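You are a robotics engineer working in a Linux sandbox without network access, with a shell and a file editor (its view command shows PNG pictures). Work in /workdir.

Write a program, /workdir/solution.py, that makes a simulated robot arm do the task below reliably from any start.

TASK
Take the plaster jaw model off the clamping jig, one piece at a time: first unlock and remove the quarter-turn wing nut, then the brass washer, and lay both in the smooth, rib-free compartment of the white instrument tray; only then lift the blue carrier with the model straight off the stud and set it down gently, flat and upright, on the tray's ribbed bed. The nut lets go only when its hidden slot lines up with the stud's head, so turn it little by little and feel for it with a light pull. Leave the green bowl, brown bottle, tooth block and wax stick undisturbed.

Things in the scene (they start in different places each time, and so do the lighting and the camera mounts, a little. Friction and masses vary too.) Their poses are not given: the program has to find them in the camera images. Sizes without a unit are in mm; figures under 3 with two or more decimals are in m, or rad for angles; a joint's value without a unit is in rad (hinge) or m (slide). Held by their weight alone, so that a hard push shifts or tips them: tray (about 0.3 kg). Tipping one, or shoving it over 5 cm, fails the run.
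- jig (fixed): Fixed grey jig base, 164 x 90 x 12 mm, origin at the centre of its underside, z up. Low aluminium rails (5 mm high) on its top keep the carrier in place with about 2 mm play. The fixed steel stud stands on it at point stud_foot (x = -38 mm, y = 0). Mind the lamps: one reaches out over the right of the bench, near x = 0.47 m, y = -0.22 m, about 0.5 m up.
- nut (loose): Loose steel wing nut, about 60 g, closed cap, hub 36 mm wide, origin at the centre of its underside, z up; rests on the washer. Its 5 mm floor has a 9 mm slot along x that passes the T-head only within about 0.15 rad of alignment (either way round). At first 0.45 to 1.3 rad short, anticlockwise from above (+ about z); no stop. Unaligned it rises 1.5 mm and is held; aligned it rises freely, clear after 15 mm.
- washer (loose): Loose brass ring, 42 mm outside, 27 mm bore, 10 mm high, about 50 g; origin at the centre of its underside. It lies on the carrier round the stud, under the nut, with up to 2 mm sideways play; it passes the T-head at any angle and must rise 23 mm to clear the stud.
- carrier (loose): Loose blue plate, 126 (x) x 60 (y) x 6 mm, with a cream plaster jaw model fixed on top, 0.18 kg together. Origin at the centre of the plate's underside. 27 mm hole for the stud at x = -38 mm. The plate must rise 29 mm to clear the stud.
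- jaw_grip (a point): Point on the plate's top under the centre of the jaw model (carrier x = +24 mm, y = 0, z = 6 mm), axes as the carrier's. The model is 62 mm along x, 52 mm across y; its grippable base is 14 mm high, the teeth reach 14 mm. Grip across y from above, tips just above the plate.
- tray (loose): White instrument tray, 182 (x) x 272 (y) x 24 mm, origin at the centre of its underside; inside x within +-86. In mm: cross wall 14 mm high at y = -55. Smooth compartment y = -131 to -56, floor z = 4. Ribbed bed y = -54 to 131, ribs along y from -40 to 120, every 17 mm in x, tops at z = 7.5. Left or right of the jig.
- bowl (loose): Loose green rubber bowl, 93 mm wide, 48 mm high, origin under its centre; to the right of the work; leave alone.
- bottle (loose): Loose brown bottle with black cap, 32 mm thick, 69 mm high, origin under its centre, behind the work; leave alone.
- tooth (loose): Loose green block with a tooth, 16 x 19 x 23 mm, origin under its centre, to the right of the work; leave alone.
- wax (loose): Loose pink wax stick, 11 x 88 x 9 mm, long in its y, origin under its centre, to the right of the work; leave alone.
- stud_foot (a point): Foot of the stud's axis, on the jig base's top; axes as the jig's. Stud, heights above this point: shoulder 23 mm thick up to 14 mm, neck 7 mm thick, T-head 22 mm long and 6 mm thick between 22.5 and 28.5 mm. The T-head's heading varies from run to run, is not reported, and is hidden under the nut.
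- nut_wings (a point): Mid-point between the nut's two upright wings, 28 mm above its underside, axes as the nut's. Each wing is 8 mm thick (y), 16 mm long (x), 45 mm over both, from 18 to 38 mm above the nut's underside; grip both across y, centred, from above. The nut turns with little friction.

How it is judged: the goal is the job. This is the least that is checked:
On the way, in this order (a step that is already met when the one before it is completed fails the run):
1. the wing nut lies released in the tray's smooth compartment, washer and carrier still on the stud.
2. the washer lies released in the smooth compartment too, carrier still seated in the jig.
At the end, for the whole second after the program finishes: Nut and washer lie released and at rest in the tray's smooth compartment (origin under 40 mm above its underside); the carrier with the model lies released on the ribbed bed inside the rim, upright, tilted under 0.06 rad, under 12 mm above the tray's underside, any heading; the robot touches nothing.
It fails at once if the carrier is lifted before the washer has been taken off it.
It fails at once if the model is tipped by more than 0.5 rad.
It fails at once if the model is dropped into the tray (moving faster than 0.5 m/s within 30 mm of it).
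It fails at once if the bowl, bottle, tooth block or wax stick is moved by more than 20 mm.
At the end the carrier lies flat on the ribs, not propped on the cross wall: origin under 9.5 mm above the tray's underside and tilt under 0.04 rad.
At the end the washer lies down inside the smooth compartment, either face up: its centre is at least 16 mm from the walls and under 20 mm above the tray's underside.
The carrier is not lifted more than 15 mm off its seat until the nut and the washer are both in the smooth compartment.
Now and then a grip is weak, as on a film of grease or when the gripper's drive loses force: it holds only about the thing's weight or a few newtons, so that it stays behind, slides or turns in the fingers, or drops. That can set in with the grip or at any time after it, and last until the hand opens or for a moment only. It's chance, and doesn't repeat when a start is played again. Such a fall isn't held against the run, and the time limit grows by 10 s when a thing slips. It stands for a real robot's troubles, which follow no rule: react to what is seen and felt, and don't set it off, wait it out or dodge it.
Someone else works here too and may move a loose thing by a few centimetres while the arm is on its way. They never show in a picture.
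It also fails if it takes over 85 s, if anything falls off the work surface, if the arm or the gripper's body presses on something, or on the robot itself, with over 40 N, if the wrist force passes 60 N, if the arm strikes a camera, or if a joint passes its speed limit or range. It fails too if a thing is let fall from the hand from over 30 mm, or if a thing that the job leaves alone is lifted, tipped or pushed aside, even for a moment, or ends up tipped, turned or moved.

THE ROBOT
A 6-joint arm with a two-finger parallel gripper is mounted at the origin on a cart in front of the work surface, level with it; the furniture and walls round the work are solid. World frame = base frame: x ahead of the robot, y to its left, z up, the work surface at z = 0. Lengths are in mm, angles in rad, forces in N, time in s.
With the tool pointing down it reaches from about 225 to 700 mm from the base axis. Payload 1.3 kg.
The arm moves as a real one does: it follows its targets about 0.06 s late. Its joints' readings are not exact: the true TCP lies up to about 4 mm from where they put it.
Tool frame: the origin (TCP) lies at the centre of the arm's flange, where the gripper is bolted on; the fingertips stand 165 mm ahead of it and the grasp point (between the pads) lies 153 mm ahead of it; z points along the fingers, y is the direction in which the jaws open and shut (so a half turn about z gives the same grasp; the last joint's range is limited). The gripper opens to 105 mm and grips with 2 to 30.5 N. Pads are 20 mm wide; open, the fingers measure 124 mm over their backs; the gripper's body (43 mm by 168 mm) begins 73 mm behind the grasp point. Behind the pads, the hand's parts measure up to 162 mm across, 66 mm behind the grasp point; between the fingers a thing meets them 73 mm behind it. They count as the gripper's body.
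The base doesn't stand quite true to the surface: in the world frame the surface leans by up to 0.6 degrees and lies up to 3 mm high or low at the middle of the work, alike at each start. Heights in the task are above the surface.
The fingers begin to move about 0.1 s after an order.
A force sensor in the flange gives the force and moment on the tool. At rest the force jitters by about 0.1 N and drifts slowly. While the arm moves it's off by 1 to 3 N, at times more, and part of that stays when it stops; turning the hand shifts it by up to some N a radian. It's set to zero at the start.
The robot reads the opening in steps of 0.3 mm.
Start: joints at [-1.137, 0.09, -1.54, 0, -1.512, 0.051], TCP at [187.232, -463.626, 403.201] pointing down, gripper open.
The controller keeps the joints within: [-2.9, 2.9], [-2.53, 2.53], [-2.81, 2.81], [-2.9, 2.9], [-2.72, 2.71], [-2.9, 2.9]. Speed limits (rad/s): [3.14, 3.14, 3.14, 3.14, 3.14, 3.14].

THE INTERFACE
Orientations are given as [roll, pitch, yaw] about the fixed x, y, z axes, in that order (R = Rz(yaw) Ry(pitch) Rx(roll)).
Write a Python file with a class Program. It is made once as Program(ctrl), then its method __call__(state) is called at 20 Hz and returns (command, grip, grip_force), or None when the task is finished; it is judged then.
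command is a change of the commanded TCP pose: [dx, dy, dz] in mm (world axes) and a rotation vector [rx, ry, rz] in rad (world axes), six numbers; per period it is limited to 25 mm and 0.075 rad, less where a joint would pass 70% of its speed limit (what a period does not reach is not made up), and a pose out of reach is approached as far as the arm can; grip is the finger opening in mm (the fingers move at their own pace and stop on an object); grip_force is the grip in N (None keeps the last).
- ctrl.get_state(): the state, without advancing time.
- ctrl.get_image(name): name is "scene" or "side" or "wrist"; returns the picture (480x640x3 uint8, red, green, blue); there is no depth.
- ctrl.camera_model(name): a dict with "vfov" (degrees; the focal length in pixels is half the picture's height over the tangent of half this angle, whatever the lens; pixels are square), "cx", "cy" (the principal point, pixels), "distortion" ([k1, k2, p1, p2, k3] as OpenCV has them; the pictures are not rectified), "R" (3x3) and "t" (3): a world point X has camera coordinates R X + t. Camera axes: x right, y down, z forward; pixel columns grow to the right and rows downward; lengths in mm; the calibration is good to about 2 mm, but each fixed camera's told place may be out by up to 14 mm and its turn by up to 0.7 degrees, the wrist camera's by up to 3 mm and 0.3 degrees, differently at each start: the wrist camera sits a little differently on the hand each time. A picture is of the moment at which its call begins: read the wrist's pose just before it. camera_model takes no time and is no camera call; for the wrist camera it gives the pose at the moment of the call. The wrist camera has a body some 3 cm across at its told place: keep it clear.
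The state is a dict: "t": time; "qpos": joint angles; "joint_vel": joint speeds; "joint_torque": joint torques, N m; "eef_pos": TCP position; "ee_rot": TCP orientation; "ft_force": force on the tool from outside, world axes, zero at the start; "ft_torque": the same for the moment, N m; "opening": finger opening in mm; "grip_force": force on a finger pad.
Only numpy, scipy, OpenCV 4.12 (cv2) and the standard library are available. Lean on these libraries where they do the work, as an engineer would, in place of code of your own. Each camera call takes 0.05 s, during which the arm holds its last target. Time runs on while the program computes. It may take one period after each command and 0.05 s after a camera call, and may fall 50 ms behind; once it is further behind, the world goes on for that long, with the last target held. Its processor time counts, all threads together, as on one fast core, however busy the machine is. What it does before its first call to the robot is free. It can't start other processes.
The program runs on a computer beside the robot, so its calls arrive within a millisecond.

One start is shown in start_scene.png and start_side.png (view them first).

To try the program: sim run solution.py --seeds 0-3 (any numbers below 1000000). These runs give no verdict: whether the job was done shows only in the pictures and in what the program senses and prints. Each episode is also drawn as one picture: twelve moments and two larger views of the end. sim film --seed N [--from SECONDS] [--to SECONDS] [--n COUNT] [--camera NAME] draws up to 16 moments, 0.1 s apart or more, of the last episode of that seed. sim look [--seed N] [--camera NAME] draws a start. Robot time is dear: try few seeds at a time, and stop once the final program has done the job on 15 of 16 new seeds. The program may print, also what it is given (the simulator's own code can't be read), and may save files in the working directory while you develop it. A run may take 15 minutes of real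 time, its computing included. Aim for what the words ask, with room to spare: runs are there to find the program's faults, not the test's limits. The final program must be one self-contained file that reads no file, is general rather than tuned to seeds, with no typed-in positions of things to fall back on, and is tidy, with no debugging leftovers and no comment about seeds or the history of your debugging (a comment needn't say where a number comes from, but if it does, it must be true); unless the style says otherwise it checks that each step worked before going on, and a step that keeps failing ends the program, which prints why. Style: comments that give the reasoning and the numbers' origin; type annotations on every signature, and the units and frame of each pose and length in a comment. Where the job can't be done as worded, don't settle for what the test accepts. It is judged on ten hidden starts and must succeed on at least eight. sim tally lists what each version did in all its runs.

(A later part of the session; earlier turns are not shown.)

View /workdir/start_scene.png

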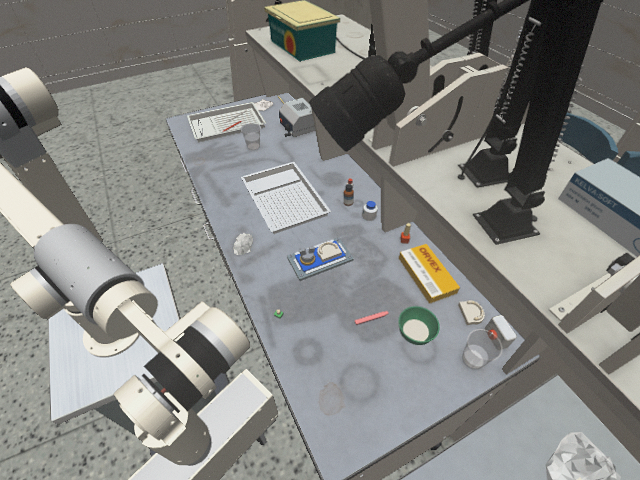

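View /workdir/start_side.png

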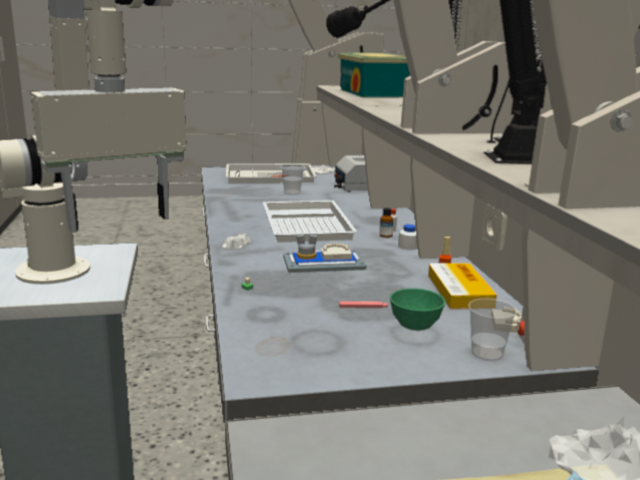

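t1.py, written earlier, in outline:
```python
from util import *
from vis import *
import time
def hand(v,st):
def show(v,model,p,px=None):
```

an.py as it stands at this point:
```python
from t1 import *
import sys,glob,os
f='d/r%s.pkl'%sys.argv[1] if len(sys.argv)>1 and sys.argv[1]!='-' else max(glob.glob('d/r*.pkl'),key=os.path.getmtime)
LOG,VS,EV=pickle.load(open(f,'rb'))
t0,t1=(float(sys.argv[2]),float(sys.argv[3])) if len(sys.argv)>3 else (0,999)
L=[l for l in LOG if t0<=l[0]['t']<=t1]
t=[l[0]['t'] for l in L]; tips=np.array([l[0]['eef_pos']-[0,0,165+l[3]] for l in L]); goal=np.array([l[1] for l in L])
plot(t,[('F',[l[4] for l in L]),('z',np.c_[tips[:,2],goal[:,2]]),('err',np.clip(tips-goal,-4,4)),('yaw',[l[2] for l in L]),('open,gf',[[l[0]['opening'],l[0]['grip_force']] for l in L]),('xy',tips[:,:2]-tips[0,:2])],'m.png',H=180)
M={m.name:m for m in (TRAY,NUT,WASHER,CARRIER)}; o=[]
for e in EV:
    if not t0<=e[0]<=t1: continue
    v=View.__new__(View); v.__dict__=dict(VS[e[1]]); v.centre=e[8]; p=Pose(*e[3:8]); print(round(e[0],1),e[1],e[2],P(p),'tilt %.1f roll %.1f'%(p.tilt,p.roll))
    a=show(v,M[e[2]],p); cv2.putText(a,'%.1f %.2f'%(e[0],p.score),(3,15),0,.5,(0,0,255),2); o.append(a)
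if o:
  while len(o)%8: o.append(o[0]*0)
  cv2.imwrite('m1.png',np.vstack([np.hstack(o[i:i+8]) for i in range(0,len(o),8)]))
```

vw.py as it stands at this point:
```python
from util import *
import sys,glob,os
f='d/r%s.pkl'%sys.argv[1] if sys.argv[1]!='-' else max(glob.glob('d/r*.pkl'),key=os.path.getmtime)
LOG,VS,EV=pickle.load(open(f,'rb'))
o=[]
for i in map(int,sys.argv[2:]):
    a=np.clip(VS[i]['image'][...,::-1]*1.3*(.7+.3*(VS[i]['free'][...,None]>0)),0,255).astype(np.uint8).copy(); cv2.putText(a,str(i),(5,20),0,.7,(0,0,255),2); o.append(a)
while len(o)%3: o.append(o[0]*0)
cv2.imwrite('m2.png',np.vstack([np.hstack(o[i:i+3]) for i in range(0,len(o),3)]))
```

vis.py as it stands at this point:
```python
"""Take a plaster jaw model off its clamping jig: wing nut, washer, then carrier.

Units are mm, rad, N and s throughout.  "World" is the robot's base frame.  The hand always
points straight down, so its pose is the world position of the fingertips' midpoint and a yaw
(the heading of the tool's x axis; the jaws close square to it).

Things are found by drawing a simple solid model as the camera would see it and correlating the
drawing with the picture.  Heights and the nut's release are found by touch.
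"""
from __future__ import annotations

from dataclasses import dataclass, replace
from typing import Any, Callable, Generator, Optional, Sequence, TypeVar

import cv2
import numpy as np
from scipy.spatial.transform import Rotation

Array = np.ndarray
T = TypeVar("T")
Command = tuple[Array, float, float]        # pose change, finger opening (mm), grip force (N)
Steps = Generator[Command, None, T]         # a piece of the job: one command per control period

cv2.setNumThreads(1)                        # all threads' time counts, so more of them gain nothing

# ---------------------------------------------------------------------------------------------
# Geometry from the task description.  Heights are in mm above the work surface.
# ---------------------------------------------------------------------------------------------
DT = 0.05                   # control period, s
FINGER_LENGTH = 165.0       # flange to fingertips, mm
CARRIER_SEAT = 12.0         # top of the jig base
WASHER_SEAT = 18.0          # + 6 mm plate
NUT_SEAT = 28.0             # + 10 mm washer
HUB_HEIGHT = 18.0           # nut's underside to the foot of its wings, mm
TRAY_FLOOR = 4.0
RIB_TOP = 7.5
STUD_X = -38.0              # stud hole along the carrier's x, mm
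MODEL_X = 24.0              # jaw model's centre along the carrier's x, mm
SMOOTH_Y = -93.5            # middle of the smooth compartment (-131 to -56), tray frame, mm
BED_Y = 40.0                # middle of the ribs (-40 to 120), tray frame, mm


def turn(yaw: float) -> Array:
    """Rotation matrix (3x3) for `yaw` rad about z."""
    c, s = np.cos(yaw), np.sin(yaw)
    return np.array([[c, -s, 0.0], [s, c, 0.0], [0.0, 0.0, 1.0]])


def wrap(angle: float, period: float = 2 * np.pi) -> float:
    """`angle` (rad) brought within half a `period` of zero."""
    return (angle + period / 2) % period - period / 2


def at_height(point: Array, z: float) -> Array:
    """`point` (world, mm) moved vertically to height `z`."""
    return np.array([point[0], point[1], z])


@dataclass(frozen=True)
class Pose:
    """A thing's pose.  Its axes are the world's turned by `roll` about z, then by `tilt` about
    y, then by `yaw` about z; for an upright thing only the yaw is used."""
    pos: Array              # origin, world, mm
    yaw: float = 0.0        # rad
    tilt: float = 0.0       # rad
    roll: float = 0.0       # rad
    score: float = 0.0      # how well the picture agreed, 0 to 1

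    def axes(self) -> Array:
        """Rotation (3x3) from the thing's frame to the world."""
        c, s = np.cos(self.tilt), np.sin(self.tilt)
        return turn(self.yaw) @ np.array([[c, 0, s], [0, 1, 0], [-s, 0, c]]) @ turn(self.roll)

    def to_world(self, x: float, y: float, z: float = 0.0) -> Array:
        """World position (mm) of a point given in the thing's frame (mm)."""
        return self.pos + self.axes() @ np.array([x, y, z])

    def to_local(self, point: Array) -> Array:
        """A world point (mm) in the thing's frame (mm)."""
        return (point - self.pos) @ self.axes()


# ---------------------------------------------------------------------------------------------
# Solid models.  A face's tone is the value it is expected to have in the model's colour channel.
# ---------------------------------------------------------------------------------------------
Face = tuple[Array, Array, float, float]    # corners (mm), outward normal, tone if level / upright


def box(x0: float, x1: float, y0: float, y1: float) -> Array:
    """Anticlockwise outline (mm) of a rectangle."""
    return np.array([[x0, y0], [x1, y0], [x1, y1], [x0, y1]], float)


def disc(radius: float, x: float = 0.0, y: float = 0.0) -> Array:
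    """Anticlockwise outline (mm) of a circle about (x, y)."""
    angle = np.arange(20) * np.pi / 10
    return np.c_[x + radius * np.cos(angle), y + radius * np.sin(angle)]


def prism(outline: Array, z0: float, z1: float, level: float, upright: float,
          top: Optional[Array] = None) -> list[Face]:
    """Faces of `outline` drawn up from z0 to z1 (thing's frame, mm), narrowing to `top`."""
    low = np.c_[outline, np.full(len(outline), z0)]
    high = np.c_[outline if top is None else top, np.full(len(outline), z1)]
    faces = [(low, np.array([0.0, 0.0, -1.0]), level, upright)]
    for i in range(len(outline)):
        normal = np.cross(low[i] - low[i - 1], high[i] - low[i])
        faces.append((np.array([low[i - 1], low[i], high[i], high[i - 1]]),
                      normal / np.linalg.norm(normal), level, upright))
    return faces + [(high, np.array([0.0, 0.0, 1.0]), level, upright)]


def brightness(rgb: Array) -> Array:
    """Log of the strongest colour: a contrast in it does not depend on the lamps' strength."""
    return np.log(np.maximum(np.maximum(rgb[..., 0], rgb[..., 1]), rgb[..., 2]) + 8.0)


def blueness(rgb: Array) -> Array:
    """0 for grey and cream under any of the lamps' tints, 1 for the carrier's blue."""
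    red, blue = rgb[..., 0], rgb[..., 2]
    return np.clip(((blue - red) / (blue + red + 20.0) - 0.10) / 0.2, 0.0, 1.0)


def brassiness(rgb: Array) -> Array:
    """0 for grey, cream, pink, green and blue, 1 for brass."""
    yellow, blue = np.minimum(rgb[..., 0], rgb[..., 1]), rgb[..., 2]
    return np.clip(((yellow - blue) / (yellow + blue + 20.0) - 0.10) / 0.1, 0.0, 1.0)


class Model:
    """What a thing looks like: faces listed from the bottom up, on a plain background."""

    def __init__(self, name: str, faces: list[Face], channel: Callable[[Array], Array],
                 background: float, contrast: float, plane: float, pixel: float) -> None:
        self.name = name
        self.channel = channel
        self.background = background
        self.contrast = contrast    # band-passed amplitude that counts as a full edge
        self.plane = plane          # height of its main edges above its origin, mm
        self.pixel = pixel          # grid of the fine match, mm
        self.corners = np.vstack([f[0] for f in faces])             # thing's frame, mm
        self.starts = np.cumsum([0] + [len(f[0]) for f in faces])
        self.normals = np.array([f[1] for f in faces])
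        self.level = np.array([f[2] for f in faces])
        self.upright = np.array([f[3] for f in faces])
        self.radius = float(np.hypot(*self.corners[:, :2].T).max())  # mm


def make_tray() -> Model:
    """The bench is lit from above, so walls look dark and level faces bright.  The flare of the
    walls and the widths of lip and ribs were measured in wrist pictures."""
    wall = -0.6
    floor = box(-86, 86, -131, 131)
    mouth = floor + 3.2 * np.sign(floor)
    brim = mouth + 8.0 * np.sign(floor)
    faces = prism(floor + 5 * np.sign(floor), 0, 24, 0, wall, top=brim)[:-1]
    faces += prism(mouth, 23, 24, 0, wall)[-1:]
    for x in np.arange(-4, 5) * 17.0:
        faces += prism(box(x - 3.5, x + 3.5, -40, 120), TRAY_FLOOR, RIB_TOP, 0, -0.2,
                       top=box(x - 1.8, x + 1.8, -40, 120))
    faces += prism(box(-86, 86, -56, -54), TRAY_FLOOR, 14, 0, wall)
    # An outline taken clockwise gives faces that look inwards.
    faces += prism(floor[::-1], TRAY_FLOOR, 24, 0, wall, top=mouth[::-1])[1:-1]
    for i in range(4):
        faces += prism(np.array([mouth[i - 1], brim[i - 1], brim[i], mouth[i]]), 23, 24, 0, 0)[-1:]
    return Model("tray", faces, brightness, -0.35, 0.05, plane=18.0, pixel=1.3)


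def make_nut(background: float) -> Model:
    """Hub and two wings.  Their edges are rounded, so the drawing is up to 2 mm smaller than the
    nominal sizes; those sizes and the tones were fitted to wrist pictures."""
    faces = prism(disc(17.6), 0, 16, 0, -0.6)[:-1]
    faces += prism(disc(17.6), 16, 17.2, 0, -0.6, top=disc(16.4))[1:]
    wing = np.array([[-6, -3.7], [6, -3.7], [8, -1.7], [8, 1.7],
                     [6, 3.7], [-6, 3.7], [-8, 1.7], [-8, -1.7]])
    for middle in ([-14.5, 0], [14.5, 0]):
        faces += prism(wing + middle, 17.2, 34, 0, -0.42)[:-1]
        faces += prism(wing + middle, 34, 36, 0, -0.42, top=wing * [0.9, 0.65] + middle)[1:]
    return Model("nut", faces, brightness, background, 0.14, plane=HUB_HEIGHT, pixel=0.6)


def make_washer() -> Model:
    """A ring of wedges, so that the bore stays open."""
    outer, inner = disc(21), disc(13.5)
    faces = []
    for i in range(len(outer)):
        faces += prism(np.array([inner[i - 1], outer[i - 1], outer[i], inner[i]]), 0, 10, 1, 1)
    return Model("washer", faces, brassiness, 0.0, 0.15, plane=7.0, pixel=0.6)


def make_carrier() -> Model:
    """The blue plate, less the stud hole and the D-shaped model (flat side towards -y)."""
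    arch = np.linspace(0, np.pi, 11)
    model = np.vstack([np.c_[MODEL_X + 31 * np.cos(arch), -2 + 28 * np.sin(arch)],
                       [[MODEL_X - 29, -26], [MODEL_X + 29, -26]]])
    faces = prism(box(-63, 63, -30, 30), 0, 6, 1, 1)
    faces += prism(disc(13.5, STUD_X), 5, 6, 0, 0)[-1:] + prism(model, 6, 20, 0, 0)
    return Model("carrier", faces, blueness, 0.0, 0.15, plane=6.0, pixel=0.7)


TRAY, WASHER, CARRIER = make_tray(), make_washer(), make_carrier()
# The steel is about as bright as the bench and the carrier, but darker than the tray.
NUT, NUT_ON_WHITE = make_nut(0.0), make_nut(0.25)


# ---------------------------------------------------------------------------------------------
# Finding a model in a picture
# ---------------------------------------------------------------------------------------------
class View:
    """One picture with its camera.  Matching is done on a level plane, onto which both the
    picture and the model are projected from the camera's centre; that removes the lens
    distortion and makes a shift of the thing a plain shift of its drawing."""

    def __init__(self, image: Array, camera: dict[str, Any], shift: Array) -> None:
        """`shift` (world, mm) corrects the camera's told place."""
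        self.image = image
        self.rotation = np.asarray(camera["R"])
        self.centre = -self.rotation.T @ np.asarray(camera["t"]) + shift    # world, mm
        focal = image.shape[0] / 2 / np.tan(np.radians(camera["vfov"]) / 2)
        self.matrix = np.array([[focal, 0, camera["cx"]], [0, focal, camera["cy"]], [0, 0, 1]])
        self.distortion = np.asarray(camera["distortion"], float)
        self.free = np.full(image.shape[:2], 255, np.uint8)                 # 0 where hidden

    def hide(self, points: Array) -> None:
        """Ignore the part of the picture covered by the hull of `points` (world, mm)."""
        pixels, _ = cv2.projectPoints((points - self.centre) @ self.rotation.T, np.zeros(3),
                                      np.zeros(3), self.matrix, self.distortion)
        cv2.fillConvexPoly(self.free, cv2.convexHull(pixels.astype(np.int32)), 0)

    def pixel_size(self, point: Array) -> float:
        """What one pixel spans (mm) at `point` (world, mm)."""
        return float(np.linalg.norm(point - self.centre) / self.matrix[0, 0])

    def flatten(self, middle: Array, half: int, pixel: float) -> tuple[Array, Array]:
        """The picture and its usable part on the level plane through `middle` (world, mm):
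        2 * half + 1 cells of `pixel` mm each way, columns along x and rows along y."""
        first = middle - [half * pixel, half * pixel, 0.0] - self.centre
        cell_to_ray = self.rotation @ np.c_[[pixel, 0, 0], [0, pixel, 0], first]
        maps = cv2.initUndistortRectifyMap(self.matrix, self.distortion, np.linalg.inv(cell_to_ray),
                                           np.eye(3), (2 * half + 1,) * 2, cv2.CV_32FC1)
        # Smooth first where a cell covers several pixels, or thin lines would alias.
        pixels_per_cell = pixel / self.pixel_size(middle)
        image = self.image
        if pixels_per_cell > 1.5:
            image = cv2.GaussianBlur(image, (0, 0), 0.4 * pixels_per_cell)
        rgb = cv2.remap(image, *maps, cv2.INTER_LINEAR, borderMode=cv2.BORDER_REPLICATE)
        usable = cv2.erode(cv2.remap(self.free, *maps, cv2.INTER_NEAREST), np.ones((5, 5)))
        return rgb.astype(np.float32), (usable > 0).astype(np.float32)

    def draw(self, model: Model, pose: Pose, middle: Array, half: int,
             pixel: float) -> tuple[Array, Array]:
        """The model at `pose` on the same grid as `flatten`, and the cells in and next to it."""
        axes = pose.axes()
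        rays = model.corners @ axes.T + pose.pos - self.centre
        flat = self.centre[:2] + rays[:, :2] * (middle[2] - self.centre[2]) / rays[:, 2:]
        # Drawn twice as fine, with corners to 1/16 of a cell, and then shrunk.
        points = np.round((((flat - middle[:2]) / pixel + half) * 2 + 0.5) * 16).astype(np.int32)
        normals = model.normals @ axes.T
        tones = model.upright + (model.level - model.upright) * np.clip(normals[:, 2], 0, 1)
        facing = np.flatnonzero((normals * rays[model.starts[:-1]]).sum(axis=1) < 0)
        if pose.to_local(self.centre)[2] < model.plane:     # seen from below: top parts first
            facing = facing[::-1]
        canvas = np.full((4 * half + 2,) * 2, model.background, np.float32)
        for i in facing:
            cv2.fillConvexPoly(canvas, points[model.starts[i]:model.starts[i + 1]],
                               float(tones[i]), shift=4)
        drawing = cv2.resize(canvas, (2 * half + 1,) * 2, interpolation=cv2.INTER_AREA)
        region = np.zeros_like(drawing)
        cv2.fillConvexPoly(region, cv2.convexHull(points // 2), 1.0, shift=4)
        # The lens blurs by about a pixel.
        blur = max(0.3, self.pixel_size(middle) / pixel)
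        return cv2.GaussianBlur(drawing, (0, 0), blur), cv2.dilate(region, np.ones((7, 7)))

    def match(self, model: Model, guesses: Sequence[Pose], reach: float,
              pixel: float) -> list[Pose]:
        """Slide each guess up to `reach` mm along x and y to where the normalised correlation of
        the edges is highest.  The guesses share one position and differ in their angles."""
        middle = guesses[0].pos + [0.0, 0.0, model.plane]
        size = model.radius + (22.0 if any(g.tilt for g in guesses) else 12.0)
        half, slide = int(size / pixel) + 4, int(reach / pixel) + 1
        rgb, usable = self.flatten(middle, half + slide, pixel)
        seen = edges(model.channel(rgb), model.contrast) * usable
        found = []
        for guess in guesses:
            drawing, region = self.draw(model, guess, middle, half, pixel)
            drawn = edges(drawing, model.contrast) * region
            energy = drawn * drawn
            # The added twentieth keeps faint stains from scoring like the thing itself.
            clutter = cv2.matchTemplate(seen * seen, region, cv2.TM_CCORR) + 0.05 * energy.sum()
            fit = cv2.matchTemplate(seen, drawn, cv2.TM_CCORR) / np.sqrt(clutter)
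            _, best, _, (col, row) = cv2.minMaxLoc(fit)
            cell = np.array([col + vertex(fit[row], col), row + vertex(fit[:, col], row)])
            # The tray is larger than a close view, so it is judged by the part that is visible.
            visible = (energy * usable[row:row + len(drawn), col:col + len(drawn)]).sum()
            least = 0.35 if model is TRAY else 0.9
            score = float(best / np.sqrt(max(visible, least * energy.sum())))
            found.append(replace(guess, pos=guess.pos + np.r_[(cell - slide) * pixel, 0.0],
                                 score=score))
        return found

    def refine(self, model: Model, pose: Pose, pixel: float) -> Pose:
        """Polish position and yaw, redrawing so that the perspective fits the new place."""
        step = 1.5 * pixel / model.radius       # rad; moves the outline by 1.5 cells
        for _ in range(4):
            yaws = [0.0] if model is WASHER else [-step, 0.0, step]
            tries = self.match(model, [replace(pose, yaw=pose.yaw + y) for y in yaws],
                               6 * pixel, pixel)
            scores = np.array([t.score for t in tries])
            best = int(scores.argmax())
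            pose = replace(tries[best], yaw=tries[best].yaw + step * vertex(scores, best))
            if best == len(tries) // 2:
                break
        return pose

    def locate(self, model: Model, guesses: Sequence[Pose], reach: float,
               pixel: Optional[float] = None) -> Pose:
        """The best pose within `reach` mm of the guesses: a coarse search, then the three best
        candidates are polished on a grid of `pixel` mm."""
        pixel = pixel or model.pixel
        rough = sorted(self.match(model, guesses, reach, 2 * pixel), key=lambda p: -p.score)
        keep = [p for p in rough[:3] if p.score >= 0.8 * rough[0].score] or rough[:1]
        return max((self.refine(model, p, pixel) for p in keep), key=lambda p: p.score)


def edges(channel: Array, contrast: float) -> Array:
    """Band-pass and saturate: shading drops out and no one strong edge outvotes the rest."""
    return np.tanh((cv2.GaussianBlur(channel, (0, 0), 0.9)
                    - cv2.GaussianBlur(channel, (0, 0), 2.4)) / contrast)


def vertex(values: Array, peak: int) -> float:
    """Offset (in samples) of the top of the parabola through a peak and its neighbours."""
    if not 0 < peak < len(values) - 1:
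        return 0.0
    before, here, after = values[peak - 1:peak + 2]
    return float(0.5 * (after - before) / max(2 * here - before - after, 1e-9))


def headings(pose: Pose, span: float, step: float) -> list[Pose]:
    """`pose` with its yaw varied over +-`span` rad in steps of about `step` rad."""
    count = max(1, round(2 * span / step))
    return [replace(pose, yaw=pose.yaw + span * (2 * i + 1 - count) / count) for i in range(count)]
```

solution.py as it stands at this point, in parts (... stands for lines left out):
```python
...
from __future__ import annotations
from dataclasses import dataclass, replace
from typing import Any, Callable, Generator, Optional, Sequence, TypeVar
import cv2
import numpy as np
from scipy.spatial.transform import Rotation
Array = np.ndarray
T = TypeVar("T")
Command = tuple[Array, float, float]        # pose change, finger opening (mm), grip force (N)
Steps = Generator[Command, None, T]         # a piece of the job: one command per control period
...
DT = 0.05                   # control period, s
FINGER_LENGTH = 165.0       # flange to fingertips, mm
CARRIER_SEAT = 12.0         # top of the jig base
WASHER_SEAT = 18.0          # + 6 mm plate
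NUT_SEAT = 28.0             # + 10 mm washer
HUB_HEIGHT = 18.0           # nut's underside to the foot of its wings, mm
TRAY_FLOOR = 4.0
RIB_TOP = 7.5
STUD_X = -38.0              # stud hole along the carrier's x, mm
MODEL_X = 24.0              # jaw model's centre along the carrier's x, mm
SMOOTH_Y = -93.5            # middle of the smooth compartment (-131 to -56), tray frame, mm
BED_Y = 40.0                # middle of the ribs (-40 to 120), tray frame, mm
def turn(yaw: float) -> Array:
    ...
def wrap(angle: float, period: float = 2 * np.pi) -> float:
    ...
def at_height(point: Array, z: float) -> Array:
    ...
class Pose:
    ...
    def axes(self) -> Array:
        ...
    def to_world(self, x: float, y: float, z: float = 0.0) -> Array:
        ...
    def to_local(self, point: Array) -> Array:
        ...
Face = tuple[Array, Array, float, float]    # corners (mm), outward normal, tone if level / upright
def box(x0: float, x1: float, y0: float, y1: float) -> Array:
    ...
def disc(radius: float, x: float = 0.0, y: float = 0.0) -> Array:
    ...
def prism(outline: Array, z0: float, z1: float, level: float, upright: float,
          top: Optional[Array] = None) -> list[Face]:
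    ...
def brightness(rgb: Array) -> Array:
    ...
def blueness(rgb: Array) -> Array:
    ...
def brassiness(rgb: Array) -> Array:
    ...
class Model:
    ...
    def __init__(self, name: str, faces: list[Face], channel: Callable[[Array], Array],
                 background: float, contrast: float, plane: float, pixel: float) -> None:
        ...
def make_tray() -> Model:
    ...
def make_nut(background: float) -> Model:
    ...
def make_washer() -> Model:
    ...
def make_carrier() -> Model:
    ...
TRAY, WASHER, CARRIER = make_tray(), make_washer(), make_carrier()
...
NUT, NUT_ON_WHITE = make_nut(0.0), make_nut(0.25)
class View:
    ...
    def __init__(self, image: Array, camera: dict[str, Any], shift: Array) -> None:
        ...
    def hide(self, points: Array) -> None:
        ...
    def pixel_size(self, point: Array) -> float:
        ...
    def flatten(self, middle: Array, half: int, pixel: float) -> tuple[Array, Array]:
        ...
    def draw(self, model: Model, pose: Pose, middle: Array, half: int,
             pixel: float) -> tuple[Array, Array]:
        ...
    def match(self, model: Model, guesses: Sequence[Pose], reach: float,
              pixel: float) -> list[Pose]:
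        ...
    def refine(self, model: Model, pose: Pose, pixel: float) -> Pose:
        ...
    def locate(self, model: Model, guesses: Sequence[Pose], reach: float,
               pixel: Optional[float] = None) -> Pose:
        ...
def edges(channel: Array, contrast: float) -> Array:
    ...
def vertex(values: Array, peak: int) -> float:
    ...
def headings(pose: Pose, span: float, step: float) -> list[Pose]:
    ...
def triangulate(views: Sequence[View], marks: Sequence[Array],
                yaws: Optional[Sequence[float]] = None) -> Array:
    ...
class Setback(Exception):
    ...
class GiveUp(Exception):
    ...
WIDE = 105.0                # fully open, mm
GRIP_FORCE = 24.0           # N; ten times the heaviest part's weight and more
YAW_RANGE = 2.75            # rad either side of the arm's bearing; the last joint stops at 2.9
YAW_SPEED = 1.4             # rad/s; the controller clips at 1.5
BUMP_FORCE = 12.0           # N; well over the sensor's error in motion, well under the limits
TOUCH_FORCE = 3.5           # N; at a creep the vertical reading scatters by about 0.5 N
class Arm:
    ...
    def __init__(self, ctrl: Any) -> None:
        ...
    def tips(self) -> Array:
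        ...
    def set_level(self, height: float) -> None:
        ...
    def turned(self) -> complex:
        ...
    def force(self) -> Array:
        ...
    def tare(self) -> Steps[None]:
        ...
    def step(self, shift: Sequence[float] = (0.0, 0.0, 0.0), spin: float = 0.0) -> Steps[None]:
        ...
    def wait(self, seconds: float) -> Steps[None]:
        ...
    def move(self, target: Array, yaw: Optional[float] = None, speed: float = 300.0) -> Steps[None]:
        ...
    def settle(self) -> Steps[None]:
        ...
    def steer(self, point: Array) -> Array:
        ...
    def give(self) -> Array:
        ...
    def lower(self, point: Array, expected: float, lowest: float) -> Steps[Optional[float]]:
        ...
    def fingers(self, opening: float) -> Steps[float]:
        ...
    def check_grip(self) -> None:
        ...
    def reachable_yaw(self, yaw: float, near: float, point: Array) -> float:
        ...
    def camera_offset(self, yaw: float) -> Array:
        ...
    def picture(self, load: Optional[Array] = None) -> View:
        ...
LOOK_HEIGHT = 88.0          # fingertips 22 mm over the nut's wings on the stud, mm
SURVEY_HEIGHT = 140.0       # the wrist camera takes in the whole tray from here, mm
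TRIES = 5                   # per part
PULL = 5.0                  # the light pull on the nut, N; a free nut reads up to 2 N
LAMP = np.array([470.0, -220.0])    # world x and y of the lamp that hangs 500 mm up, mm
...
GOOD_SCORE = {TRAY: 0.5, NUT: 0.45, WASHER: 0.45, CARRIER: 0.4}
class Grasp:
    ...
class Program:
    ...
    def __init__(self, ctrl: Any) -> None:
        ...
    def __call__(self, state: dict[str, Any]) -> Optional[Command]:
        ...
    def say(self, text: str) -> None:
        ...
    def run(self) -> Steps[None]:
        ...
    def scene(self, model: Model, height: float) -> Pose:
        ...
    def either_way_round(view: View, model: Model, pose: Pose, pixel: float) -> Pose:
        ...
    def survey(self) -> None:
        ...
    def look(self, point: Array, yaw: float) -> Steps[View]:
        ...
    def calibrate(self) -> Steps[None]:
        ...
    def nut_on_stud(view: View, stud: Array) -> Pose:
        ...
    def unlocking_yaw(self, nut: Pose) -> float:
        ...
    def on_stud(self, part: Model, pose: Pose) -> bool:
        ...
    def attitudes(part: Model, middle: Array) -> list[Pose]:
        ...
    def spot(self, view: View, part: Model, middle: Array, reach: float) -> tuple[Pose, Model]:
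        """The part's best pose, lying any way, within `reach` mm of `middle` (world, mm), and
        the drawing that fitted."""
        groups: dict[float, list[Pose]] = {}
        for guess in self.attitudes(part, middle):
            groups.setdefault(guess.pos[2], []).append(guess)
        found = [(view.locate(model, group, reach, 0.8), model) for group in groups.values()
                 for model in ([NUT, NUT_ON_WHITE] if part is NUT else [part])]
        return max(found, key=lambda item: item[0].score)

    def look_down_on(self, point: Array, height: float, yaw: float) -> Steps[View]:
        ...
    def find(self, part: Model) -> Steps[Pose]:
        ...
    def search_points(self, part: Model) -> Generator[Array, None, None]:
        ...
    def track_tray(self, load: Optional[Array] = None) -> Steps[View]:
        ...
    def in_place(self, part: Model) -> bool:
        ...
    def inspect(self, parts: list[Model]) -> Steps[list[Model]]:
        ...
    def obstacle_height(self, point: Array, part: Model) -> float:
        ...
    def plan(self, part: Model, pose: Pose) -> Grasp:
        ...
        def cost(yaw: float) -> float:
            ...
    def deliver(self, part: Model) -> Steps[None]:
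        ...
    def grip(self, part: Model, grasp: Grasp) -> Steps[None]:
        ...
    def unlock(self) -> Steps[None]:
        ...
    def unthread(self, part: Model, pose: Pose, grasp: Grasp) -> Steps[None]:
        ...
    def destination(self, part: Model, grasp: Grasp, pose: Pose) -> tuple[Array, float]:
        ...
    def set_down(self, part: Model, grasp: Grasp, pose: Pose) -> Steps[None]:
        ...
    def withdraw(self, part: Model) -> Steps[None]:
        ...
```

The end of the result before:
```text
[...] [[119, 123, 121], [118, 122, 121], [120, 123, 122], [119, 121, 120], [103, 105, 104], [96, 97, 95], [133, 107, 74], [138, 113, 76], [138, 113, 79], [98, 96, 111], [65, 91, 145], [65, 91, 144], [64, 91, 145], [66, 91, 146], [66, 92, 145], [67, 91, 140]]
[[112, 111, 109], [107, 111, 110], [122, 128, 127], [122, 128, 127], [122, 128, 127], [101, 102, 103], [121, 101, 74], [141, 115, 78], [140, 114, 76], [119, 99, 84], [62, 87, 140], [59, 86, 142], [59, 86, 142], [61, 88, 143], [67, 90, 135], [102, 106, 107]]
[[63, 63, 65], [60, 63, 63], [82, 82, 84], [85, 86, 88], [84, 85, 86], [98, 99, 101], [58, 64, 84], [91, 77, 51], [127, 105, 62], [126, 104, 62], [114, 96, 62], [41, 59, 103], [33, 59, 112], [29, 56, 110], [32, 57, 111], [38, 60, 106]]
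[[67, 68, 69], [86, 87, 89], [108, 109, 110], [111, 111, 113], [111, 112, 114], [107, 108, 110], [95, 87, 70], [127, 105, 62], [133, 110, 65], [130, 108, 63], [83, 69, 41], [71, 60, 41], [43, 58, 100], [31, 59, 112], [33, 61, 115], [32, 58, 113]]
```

```bash
cd /workdir; python3 - <<'E'
s=open('vis.py').read()
a=s.index('def brassiness'); b=s.index('class Model')
s=s[:a]+'''def brassiness(rgb: Array) -> Array:
    """About 0 for grey, cream, green and blue, 1 for brass."""
    red, blue = rgb[..., 0], rgb[..., 2]
    return np.clip(((red - blue) / (red + blue + 20.0) - 0.06) / 0.18, 0.0, 1.0)


'''+s[b:]
s=s.replace('outer, inner = disc(21), disc(13.5)','outer, inner = disc(20.5), disc(14)').replace('plane=7.0, pixel=0.6','plane=7.0, pixel=1.0').replace('"""A ring of wedges, so that the bore stays open."""','"""A ring of wedges, so that the bore stays open; blur takes 0.5 mm of colour off each side."""')
open('vis.py','w').write(s)
E
sed -i 's/view.locate(model, group, reach, 0.8)/view.locate(model, group, reach, max(0.8, model.pixel))/' ctl.py
python3 -c "
from t1 import *
LOG,VS,EV=pickle.load(open('d/keep1.pkl','rb'))
for i in (8,9,10,11,13):
  v=View.__new__(View); v.__dict__=dict(VS[i]); print(P(v.locate(WASHER,[Pose(np.array([504.,243,18]))],10)),v.centre)
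for l in LOG:
  s=l[0]
  if 12.8<s['t']<16: print('%.2f'%s['t'],l[1],s['eef_pos']-[0,0,165+l[3]]-l[1],l[4],round(s['opening'],1),round(s['grip_force'],1),s['ee_rot'])
"; python3 an.py - 6 17 >/dev/null; python3 vw.py - 5 6 7
```

View /workdir/m2.png

```text
[503.889 242.463  18.   ] yaw 0.000 s 0.69 [565.67  281.898 229.199]
[503.334 242.934  18.   ] yaw 0.000 s 0.85 [518.792 250.746 283.248]
[503.909 242.448  18.   ] yaw 0.000 s 0.68 [567.591 280.321 229.634]
[503.396 242.932  18.   ] yaw 0.000 s 0.83 [517.917 249.088 230.586]
[503.459 242.883  18.   ] yaw 0.000 s 0.83 [526.797 259.794 283.685]
12.84 [597.172  72.36   73.   ] [-3.322  6.587  5.238] [ 0.739  0.159 -0.494] 7.8 28.3 [-3.14  -0.008 -0.025]
12.89 [599.044  68.889  73.   ] [-2.236  4.543  5.137] [ 1.238 -0.459 -0.869] 7.8 28.3 [-3.14  -0.008 -0.021]
12.94 [599.979  67.153  73.   ] [-1.162  2.564  4.717] [ 0.86   0.188 -0.209] 7.8 28.3 [-3.14  -0.007 -0.018]
12.99 [599.979  67.153  73.   ] [-0.149  0.619  3.949] [ 0.954 -1.11  -0.478] 7.8 28.3 [-3.141 -0.006 -0.017]
13.04 [599.979  67.153  73.   ] [-0.031  0.286  3.086] [-0.004  0.05  -0.312] 7.8 28.3 [-3.141 -0.005 -0.016]
13.09 [599.979  67.153  73.   ] [-0.011  0.293  2.595] [ 0.488  0.631 -0.755] 7.8 28.3 [-3.141 -0.004 -0.016]
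13.19 [599.498  67.164  71.267] [0.486 0.285 3.615] [-0.137 -0.006 -0.615] 7.8 28.3 [-3.141 -0.003 -0.016]
13.24 [598.534  67.185  67.8  ] [1.667 0.294 6.483] [0.896 0.167 0.108] 7.8 28.3 [-3.141 -0.004 -0.015]
13.29 [597.089  67.217  62.6  ] [2.942 0.239 9.331] [0.964 0.462 0.508] 7.8 28.3 [-3.14  -0.007 -0.013]
13.34 [595.643  67.249  57.4  ] [3.122 0.01  9.572] [ 1.325 -0.464 -0.165] 7.8 28.3 [-3.14  -0.007 -0.011]
13.39 [594.198  67.281  52.2  ] [ 2.67  -0.314  8.401] [ 0.047  0.758 -0.799] 7.8 28.3 [-3.141 -0.005 -0.009]
13.44 [593.235  67.302  48.733] [ 1.659 -0.636  5.5  ] [-0.505 -0.565 -1.486] 7.8 28.3 [-3.141 -0.002 -0.007]
13.49 [592.753  67.312  47.   ] [ 0.552 -0.897  2.309] [-0.612 -0.476 -1.065] 7.8 28.3 [ 3.141  0.001 -0.006]
13.54 [592.753  67.312  47.   ] [-0.293 -0.967 -0.332] [ 0.196 -0.111 -1.264] 7.8 28.3 [ 3.141  0.003 -0.005]
13.59 [592.753  67.312  47.   ] [-0.368 -0.848 -0.746] [ 0.569 -0.676 -0.903] 7.8 28.3 [ 3.141  0.003 -0.005]
13.64 [592.753  67.312  47.   ] [-0.323 -0.696 -0.735] [ 0.507 -0.23  -1.079] 7.8 28.3 [ 3.141  0.002 -0.004]
13.69 [592.753  67.312  47.   ] [-0.304 -0.545 -0.667] [ 0.685 -0.067 -0.617] 7.8 28.3 [ 3.141  0.002 -0.004]
13.74 [592.753  67.312  47.   ] [-0.365 -0.418 -0.754] [ 0.52  -0.19  -0.878] 7.8 28.3 [ 3.141  0.002 -0.004]
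13.79 [592.753  67.312  47.   ] [-0.35 -0.3  -0.7 ] [ 0.157  0.199 -0.351] 7.8 28.3 [ 3.141  0.002 -0.004]
13.84 [592.833  67.323  44.5  ] [-0.339 -0.201  1.767] [-0.527 -0.094 -0.549] 7.8 28.3 [ 3.141  0.001 -0.004]
13.89 [592.867  67.323  42.   ] [ 0.085 -0.057  3.645] [-0.594 -0.501  0.009] 7.8 28.3 [-3.141 -0.002 -0.004]
13.94 [592.836  67.323  39.5  ] [0.54  0.065 4.485] [-0.377 -0.069  0.364] 7.8 28.3 [-3.141 -0.003 -0.003]
13.99 [592.667  67.323  37.   ] [0.807 0.124 4.578] [ 0.483 -0.395  0.752] 7.8 28.3 [-3.141 -0.003 -0.003]
14.04 [592.47   67.323  34.5  ] [0.77  0.124 4.235] [-0.089 -0.477  1.116] 7.8 28.3 [-3.141 -0.003 -0.003]
14.09 [592.341  67.323  32.25 ] [0.528 0.112 3.564] [-0.217  0.187  0.692] 7.8 28.3 [-3.141 -0.002 -0.003]
14.14 [592.319  67.323  30.675] [0.208 0.088 2.479] [-0.415  0.024  0.569] 7.8 28.3 [-3.141 -0.001 -0.003]
14.19 [592.319  67.323  29.572] [-0.002  0.073  1.552] [ 0.473 -0.29   1.084] 7.8 28.3 [-3.142  0.    -0.003]
14.24 [592.349  67.323  28.801] [-0.089  0.065  0.998] [-0.21   0.178  0.751] 7.8 28.3 [ 3.142  0.    -0.003]
14.29 [592.4    67.323  28.201] [-0.094  0.075  0.821] [-0.601  0.394  0.754] 7.8 28.3 [ 3.142  0.    -0.003]
14.34 [592.438  67.323  27.601] [-0.034  0.092  0.925] [-0.902 -0.102  0.713] 7.8 28.3 [-3.142 -0.    -0.003]
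14.39 [592.446  67.323  27.001] [0.052 0.106 1.084] [-0.711 -0.288  0.429] 7.8 28.3 [-3.142 -0.    -0.003]
14.44 [592.446  67.323  26.401] [0.084 0.112 1.164] [-0.984  0.037 -0.223] 7.8 28.3 [-3.141 -0.001 -0.003]
14.49 [592.446  67.323  25.801] [0.072 0.105 1.17 ] [-0.634  0.112  0.547] 7.8 28.3 [-3.141 -0.001 -0.003]
14.54 [592.446  67.323  25.201] [0.042 0.102 1.133] [-0.389  0.344  0.504] 7.8 28.3 [-3.142 -0.    -0.003]
14.59 [592.446  67.323  24.601] [0.014 0.1   1.091] [-0.21   0.361  0.273] 7.8 28.3 [-3.142 -0.    -0.003]
14.64 [592.446  67.323  24.001] [-0.003  0.094  1.047] [-0.475  0.379  0.842] 7.8 28.3 [-3.142 -0.    -0.003]
14.69 [592.446  67.323  23.401] [-0.021  0.093  1.016] [-0.229 -0.173  0.355] 7.8 28.3 [-3.142 -0.    -0.003]
14.74 [592.446  67.323  22.801] [-0.029  0.096  0.992] [-0.38  -0.341  0.932] 7.8 28.3 [-3.142 -0.    -0.003]
14.79 [592.45   67.323  22.201] [0.057 0.102 1.39 ] [-0.763 -0.371  3.386] 7.8 28.6 [-3.142 -0.    -0.003]
14.84 [592.45   67.323  21.601] [0.173 0.12  1.83 ] [-1.056  0.054  4.01 ] 7.8 28.7 [-3.141 -0.001 -0.003]
14.89 [592.45   67.323  23.431] [ 0.221  0.128 -0.173] [-0.753  0.274  2.759] 7.8 28.7 [-3.141 -0.001 -0.003]
14.94 [592.45   67.323  23.431] [ 0.255  0.125 -0.103] [-1.493  0.305  3.971] 7.8 28.7 [-3.141 -0.002 -0.003]
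14.99 [592.449  67.323  23.431] [ 0.25   0.129 -0.095] [-0.715  0.338  3.765] 7.8 28.7 [-3.141 -0.001 -0.003]
15.04 [592.449  67.323  23.431] [ 0.258  0.259 -0.058] [-0.245  0.89   3.807] 12.6 1.5 [-3.141 -0.002 -0.003]
15.09 [592.449  67.323  23.431] [ 0.18   0.34  -0.063] [-0.545  0.491  4.141] 19.8 1.6 [-3.141 -0.001 -0.003]
15.14 [592.449  67.323  23.431] [ 0.162  0.38  -0.036] [-0.42   0.548  4.3  ] 22.4 1.6 [-3.141 -0.001 -0.003]
15.19 [592.449  67.323  23.431] [ 0.136  0.378 -0.034] [-0.528  0.523  3.985] 23.3 1.6 [-3.142 -0.001 -0.003]
15.24 [592.449  67.323  23.431] [ 0.124  0.376 -0.021] [-0.121  0.87   4.052] 23.7 1.6 [-3.142 -0.    -0.003]
15.29 [592.449  67.323  23.431] [ 0.112  0.373 -0.022] [-0.087  0.557  4.038] 24.0 1.6 [-3.142 -0.    -0.003]
15.34 [592.449  67.323  23.431] [ 0.105  0.365 -0.013] [0.122 0.592 3.686] 24.0 1.6 [-3.142 -0.    -0.003]
15.39 [592.449  67.323  25.705] [ 0.028  0.329 -2.276] [ 0.569 -0.091  3.746] 24.0 1.7 [ 3.141  0.    -0.003]
15.44 [592.449  67.323  30.252] [-0.591  0.227 -6.697] [ 0.827 -0.335  2.409] 24.0 1.2 [ 3.141  0.005 -0.003]
15.49 [592.449  67.323  37.073] [ -1.657   0.069 -11.725] [-0.184 -0.327 -0.533] 24.0 0.0 [ 3.14   0.011 -0.003]
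15.54 [592.449  67.323  46.168] [ -2.549  -0.072 -15.995] [-0.95  -0.06  -1.378] 24.0 0.0 [ 3.139  0.015 -0.003]
15.59 [592.449  67.323  55.263] [ -2.549  -0.071 -16.494] [-1.319 -0.129 -0.711] 24.0 0.0 [ 3.139  0.015 -0.003]
15.64 [592.449  67.323  64.358] [ -2.065   0.001 -15.369] [-1.112 -0.357 -0.614] 24.0 0.0 [ 3.14   0.012 -0.003]
15.69 [592.449  67.323  71.179] [ -1.598   0.072 -12.234] [-0.51  0.04 -0.38] 24.0 0.0 [ 3.14   0.01  -0.003]
15.74 [592.449  67.323  75.726] [-1.153  0.141 -8.451] [-0.694  0.962 -0.039] 24.0 0.0 [ 3.14   0.007 -0.003]
15.79 [592.449  67.323  78.   ] [-0.76   0.209 -4.711] [-0.278 -0.012  0.49 ] 24.0 0.0 [ 3.141  0.004 -0.003]
15.84 [590.022  66.302  79.05 ] [ 1.699  1.233 -2.312] [-0.317 -0.617  0.166] 24.0 0.0 [ 3.141  0.002 -0.003]
15.89 [585.168  64.261  81.15 ] [ 5.346  3.024 -1.823] [ 0.588  0.36  -0.41 ] 24.0 0.0 [-3.142 -0.001 -0.002]
15.94 [577.887  61.199  84.3  ] [ 8.444  4.647 -2.678] [ 1.844 -0.248  0.379] 28.8 0.0 [-3.141 -0.001 -0.002]
15.99 [568.18   57.116  88.5  ] [11.058  5.948 -4.221] [ 0.614 -0.208  0.141] 38.2 0.0 [ 3.141  0.001 -0.001]
```

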